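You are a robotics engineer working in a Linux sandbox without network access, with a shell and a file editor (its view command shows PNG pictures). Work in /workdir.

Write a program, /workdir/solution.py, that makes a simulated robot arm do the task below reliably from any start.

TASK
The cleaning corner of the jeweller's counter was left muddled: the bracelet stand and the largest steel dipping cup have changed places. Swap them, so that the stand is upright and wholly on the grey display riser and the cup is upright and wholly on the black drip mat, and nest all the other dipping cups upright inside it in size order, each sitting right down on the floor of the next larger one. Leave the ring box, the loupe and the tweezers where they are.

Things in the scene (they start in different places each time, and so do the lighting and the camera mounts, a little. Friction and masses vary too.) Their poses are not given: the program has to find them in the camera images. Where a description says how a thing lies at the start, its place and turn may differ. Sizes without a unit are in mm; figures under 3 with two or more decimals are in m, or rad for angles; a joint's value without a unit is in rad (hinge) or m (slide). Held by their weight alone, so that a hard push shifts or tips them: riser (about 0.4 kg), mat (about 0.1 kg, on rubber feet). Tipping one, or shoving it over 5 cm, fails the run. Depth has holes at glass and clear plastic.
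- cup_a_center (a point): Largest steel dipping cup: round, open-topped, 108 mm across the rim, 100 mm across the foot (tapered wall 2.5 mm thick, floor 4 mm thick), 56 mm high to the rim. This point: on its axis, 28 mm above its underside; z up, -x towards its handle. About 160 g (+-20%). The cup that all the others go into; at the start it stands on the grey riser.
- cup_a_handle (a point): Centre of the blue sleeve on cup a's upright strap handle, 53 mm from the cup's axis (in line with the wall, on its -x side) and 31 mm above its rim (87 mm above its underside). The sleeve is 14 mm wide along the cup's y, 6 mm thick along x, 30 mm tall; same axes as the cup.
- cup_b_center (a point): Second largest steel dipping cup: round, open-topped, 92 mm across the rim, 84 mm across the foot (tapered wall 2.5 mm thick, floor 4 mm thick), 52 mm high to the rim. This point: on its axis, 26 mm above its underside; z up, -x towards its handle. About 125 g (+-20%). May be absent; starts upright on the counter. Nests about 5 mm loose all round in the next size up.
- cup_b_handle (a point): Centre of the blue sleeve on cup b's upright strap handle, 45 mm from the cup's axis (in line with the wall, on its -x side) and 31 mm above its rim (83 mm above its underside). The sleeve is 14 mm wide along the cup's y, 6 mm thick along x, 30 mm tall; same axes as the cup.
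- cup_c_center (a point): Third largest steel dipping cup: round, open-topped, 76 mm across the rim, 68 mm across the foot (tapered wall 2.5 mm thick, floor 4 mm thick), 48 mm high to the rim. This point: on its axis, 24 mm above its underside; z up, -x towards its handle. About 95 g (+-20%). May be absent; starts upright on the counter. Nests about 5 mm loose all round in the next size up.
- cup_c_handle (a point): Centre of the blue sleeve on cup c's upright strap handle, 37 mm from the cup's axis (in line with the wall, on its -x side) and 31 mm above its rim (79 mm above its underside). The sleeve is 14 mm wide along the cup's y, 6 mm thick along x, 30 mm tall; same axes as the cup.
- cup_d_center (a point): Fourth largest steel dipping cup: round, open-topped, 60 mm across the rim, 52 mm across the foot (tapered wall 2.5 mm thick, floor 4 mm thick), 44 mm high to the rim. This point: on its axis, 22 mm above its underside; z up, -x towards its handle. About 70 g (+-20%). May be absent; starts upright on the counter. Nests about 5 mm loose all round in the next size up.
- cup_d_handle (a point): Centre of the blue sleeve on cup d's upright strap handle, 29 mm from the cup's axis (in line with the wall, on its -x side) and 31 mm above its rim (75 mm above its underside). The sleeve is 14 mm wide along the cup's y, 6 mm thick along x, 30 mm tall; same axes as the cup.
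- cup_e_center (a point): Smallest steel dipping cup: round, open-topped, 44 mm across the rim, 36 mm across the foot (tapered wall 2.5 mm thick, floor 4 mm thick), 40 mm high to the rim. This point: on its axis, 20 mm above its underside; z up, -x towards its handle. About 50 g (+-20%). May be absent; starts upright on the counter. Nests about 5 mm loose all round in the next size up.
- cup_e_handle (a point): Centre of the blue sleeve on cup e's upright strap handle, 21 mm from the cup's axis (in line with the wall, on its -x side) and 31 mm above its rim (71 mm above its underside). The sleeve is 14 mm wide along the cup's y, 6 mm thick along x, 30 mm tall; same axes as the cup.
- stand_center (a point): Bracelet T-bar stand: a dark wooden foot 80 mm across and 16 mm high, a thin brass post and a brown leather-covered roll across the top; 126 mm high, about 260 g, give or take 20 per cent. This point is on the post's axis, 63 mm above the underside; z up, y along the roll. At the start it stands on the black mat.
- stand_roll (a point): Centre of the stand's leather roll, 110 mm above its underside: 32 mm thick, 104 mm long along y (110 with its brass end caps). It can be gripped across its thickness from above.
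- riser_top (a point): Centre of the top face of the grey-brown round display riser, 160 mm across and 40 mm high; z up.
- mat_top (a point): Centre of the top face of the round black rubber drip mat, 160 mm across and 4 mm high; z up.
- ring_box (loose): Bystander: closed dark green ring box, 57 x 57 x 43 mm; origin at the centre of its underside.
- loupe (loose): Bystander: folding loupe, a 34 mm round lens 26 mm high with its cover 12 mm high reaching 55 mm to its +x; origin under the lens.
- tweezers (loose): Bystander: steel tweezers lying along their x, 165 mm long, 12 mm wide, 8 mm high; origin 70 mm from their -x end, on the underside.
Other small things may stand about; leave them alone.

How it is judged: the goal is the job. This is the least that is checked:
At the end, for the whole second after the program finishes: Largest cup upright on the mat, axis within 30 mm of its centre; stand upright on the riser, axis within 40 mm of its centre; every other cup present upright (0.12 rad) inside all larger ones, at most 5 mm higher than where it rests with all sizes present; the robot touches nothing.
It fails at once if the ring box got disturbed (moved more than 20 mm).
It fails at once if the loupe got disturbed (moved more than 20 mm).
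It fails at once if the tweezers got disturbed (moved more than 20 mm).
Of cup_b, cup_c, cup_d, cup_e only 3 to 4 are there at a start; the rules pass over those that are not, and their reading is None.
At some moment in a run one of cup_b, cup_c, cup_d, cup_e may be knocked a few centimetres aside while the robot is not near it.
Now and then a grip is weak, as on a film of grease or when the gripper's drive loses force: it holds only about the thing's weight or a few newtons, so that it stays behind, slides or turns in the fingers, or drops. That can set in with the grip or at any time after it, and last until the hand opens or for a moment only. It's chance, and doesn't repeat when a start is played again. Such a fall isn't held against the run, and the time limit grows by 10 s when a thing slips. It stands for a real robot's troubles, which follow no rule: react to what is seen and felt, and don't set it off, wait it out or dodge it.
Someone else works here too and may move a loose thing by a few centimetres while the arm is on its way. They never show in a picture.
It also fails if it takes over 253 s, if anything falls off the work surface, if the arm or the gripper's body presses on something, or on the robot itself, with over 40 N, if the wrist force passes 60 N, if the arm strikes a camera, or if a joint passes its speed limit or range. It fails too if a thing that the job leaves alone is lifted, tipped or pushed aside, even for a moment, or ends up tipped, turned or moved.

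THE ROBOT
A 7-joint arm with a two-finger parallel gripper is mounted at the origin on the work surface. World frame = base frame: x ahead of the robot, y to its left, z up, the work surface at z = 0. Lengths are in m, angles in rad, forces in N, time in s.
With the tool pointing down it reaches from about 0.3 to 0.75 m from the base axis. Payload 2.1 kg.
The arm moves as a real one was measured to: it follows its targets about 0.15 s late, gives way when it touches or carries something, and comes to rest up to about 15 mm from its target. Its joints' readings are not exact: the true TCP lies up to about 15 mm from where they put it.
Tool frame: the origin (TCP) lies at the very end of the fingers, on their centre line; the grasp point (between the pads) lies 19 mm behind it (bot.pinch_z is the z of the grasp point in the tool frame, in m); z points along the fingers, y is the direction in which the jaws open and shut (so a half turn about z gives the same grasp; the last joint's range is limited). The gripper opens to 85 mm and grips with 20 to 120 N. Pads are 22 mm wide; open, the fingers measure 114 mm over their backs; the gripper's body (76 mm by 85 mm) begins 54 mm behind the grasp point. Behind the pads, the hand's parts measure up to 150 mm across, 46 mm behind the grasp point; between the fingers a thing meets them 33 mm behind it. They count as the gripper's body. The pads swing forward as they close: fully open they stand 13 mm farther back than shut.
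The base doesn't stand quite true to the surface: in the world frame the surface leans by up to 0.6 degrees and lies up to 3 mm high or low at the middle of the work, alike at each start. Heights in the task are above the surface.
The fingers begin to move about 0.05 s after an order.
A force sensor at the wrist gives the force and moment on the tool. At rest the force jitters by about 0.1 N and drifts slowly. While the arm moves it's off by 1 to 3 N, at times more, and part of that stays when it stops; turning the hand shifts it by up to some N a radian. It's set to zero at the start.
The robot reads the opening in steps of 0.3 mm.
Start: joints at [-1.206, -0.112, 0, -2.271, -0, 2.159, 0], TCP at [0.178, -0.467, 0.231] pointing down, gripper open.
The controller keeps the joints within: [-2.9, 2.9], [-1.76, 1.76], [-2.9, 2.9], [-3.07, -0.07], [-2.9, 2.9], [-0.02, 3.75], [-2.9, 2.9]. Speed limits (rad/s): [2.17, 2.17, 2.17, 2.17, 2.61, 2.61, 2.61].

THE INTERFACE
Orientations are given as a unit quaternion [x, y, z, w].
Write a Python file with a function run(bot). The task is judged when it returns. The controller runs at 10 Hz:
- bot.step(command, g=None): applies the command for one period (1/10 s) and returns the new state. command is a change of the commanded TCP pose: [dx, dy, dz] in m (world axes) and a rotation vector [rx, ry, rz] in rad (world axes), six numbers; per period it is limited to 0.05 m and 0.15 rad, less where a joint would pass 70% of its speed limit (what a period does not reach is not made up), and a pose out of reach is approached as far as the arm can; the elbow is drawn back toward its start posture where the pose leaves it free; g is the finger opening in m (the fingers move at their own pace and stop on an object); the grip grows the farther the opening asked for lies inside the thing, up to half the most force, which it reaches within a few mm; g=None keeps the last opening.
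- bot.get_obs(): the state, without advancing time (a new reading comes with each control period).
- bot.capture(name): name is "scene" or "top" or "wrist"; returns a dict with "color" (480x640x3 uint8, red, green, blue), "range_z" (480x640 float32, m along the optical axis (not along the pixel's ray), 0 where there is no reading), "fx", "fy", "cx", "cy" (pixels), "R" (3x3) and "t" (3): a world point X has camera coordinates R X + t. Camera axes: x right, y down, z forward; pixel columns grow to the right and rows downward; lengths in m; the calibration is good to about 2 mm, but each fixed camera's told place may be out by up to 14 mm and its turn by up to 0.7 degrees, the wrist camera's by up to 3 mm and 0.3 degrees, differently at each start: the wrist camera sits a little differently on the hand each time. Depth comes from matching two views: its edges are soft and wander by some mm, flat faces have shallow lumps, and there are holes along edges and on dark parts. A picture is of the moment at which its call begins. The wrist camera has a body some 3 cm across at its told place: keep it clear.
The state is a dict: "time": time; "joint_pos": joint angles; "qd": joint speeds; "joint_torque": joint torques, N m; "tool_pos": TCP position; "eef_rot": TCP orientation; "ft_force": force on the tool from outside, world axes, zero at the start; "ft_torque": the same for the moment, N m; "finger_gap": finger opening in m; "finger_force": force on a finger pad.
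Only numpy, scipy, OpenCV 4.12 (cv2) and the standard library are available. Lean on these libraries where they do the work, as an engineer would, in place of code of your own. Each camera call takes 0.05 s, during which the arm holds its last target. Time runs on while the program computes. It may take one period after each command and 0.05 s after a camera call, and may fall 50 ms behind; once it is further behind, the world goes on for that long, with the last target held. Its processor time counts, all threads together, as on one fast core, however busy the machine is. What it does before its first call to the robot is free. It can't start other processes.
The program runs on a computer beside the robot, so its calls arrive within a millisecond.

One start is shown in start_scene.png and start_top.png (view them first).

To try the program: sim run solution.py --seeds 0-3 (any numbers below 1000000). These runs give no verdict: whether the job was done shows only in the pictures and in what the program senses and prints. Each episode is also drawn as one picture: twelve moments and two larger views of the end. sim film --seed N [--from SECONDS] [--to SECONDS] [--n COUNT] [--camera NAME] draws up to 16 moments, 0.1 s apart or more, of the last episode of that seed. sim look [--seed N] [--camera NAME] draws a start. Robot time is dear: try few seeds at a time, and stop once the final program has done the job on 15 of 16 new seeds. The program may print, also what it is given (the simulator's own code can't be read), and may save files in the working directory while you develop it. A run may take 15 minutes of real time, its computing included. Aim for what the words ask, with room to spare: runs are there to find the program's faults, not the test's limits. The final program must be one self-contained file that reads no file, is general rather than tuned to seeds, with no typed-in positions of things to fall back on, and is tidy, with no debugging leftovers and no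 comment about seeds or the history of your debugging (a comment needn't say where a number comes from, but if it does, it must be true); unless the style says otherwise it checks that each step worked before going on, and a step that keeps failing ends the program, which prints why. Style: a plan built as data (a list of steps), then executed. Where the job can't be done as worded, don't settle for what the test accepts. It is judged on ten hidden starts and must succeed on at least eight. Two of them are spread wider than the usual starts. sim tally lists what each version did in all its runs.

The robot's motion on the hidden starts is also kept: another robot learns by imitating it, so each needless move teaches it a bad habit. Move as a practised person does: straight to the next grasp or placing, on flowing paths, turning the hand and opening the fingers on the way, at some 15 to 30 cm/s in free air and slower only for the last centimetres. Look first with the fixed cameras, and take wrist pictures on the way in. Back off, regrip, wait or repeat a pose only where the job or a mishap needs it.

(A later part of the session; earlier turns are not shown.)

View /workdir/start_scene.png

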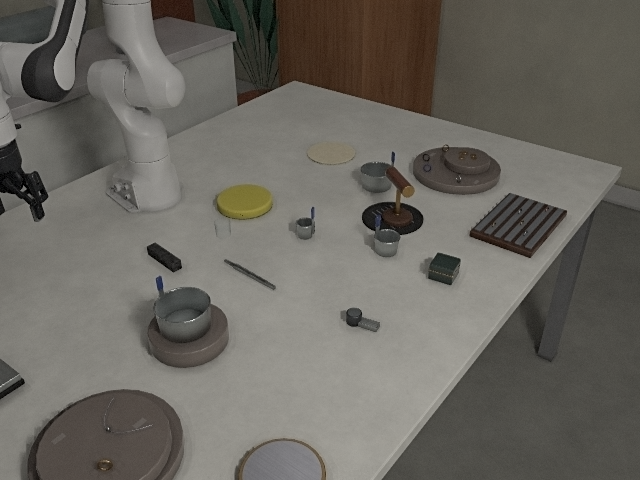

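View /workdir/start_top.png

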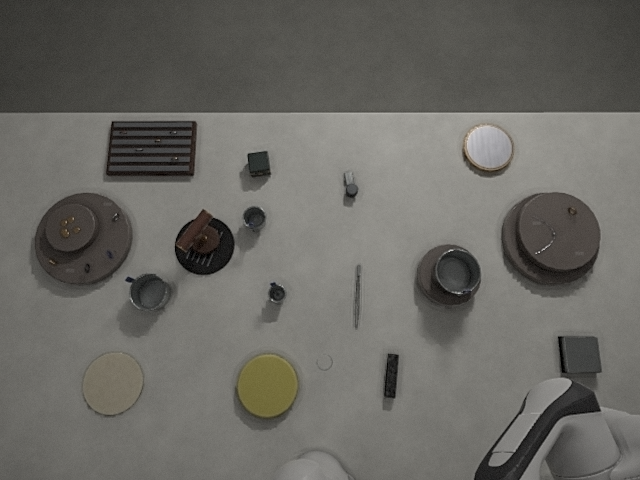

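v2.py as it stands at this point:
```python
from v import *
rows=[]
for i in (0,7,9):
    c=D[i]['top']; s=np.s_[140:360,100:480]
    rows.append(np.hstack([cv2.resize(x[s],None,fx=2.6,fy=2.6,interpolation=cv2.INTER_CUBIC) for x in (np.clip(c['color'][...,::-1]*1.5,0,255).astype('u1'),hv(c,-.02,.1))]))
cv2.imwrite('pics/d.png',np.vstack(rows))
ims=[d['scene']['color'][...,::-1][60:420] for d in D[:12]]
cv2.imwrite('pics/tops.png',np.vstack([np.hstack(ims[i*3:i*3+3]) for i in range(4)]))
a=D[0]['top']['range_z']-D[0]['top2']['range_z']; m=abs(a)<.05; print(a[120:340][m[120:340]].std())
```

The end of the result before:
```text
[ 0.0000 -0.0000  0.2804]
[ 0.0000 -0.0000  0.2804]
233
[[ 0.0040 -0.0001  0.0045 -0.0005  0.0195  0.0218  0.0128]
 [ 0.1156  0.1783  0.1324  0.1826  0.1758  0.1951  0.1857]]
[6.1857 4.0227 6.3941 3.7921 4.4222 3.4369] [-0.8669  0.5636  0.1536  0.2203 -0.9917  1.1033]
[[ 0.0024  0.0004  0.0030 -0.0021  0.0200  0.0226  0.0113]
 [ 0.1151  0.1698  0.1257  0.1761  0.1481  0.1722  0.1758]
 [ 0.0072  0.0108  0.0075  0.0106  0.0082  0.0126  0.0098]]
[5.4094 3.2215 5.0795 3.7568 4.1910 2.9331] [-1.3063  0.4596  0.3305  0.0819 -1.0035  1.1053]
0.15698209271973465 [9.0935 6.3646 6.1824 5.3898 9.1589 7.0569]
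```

```bash
cd /workdir; cat > ident2.py <<'E'
exec(open('ident.py').read().split('X=[];')[0])
d=sorted(glob.glob('data/r_*'))[1]
L=load(d); p=np.array([.17833,-.46693,.23116]); R=Rot.from_quat([8.23631296e-01,-5.67125605e-01,0,0])
E=[];Q=[]
for o in L:
    p=p+o['cmd'][:3]; R=Rot.from_rotvec(o['cmd'][3:])*R
    e=np.r_[p-o['tool_pos'],(R*Rot.from_quat(o['eef_rot']).inv()).as_rotvec()]
    J=jac(o['joint_pos']+0,o['tool_pos']); dq=np.linalg.pinv(J)@e
    J=jac(o['joint_pos']+dq/2,(o['tool_pos']+p)/2); E.append(np.linalg.pinv(J)@e); Q.append(o['qd'])
E=np.array(E);Q=np.array(Q)
im=np.full((1000,2000,3),255,'u1')
for j in range(7):
    ox,oy=250+500*(j%4),250+500*(j//4); cv2.line(im,(ox-250,oy),(ox+250,oy),(200,200,200)); cv2.line(im,(ox,oy-250),(ox,oy+250),(200,200,200))
    for k in (-2,-1,1,2): cv2.line(im,(ox-250,oy+k*80),(ox+250,oy+k*80),(235,235,235))
    for t,(q,e) in enumerate(zip(Q[:,j],E[:,j])):
        if abs(q)<.3: cv2.circle(im,(int(ox+q*800),int(oy-e*4000)),2,(int(255*t/len(Q)),0,255-int(255*t/len(Q))),-1)
cv2.imwrite('pics/d.png',im)
E
python3 ident2.py
```

View /workdir/pics/d.png

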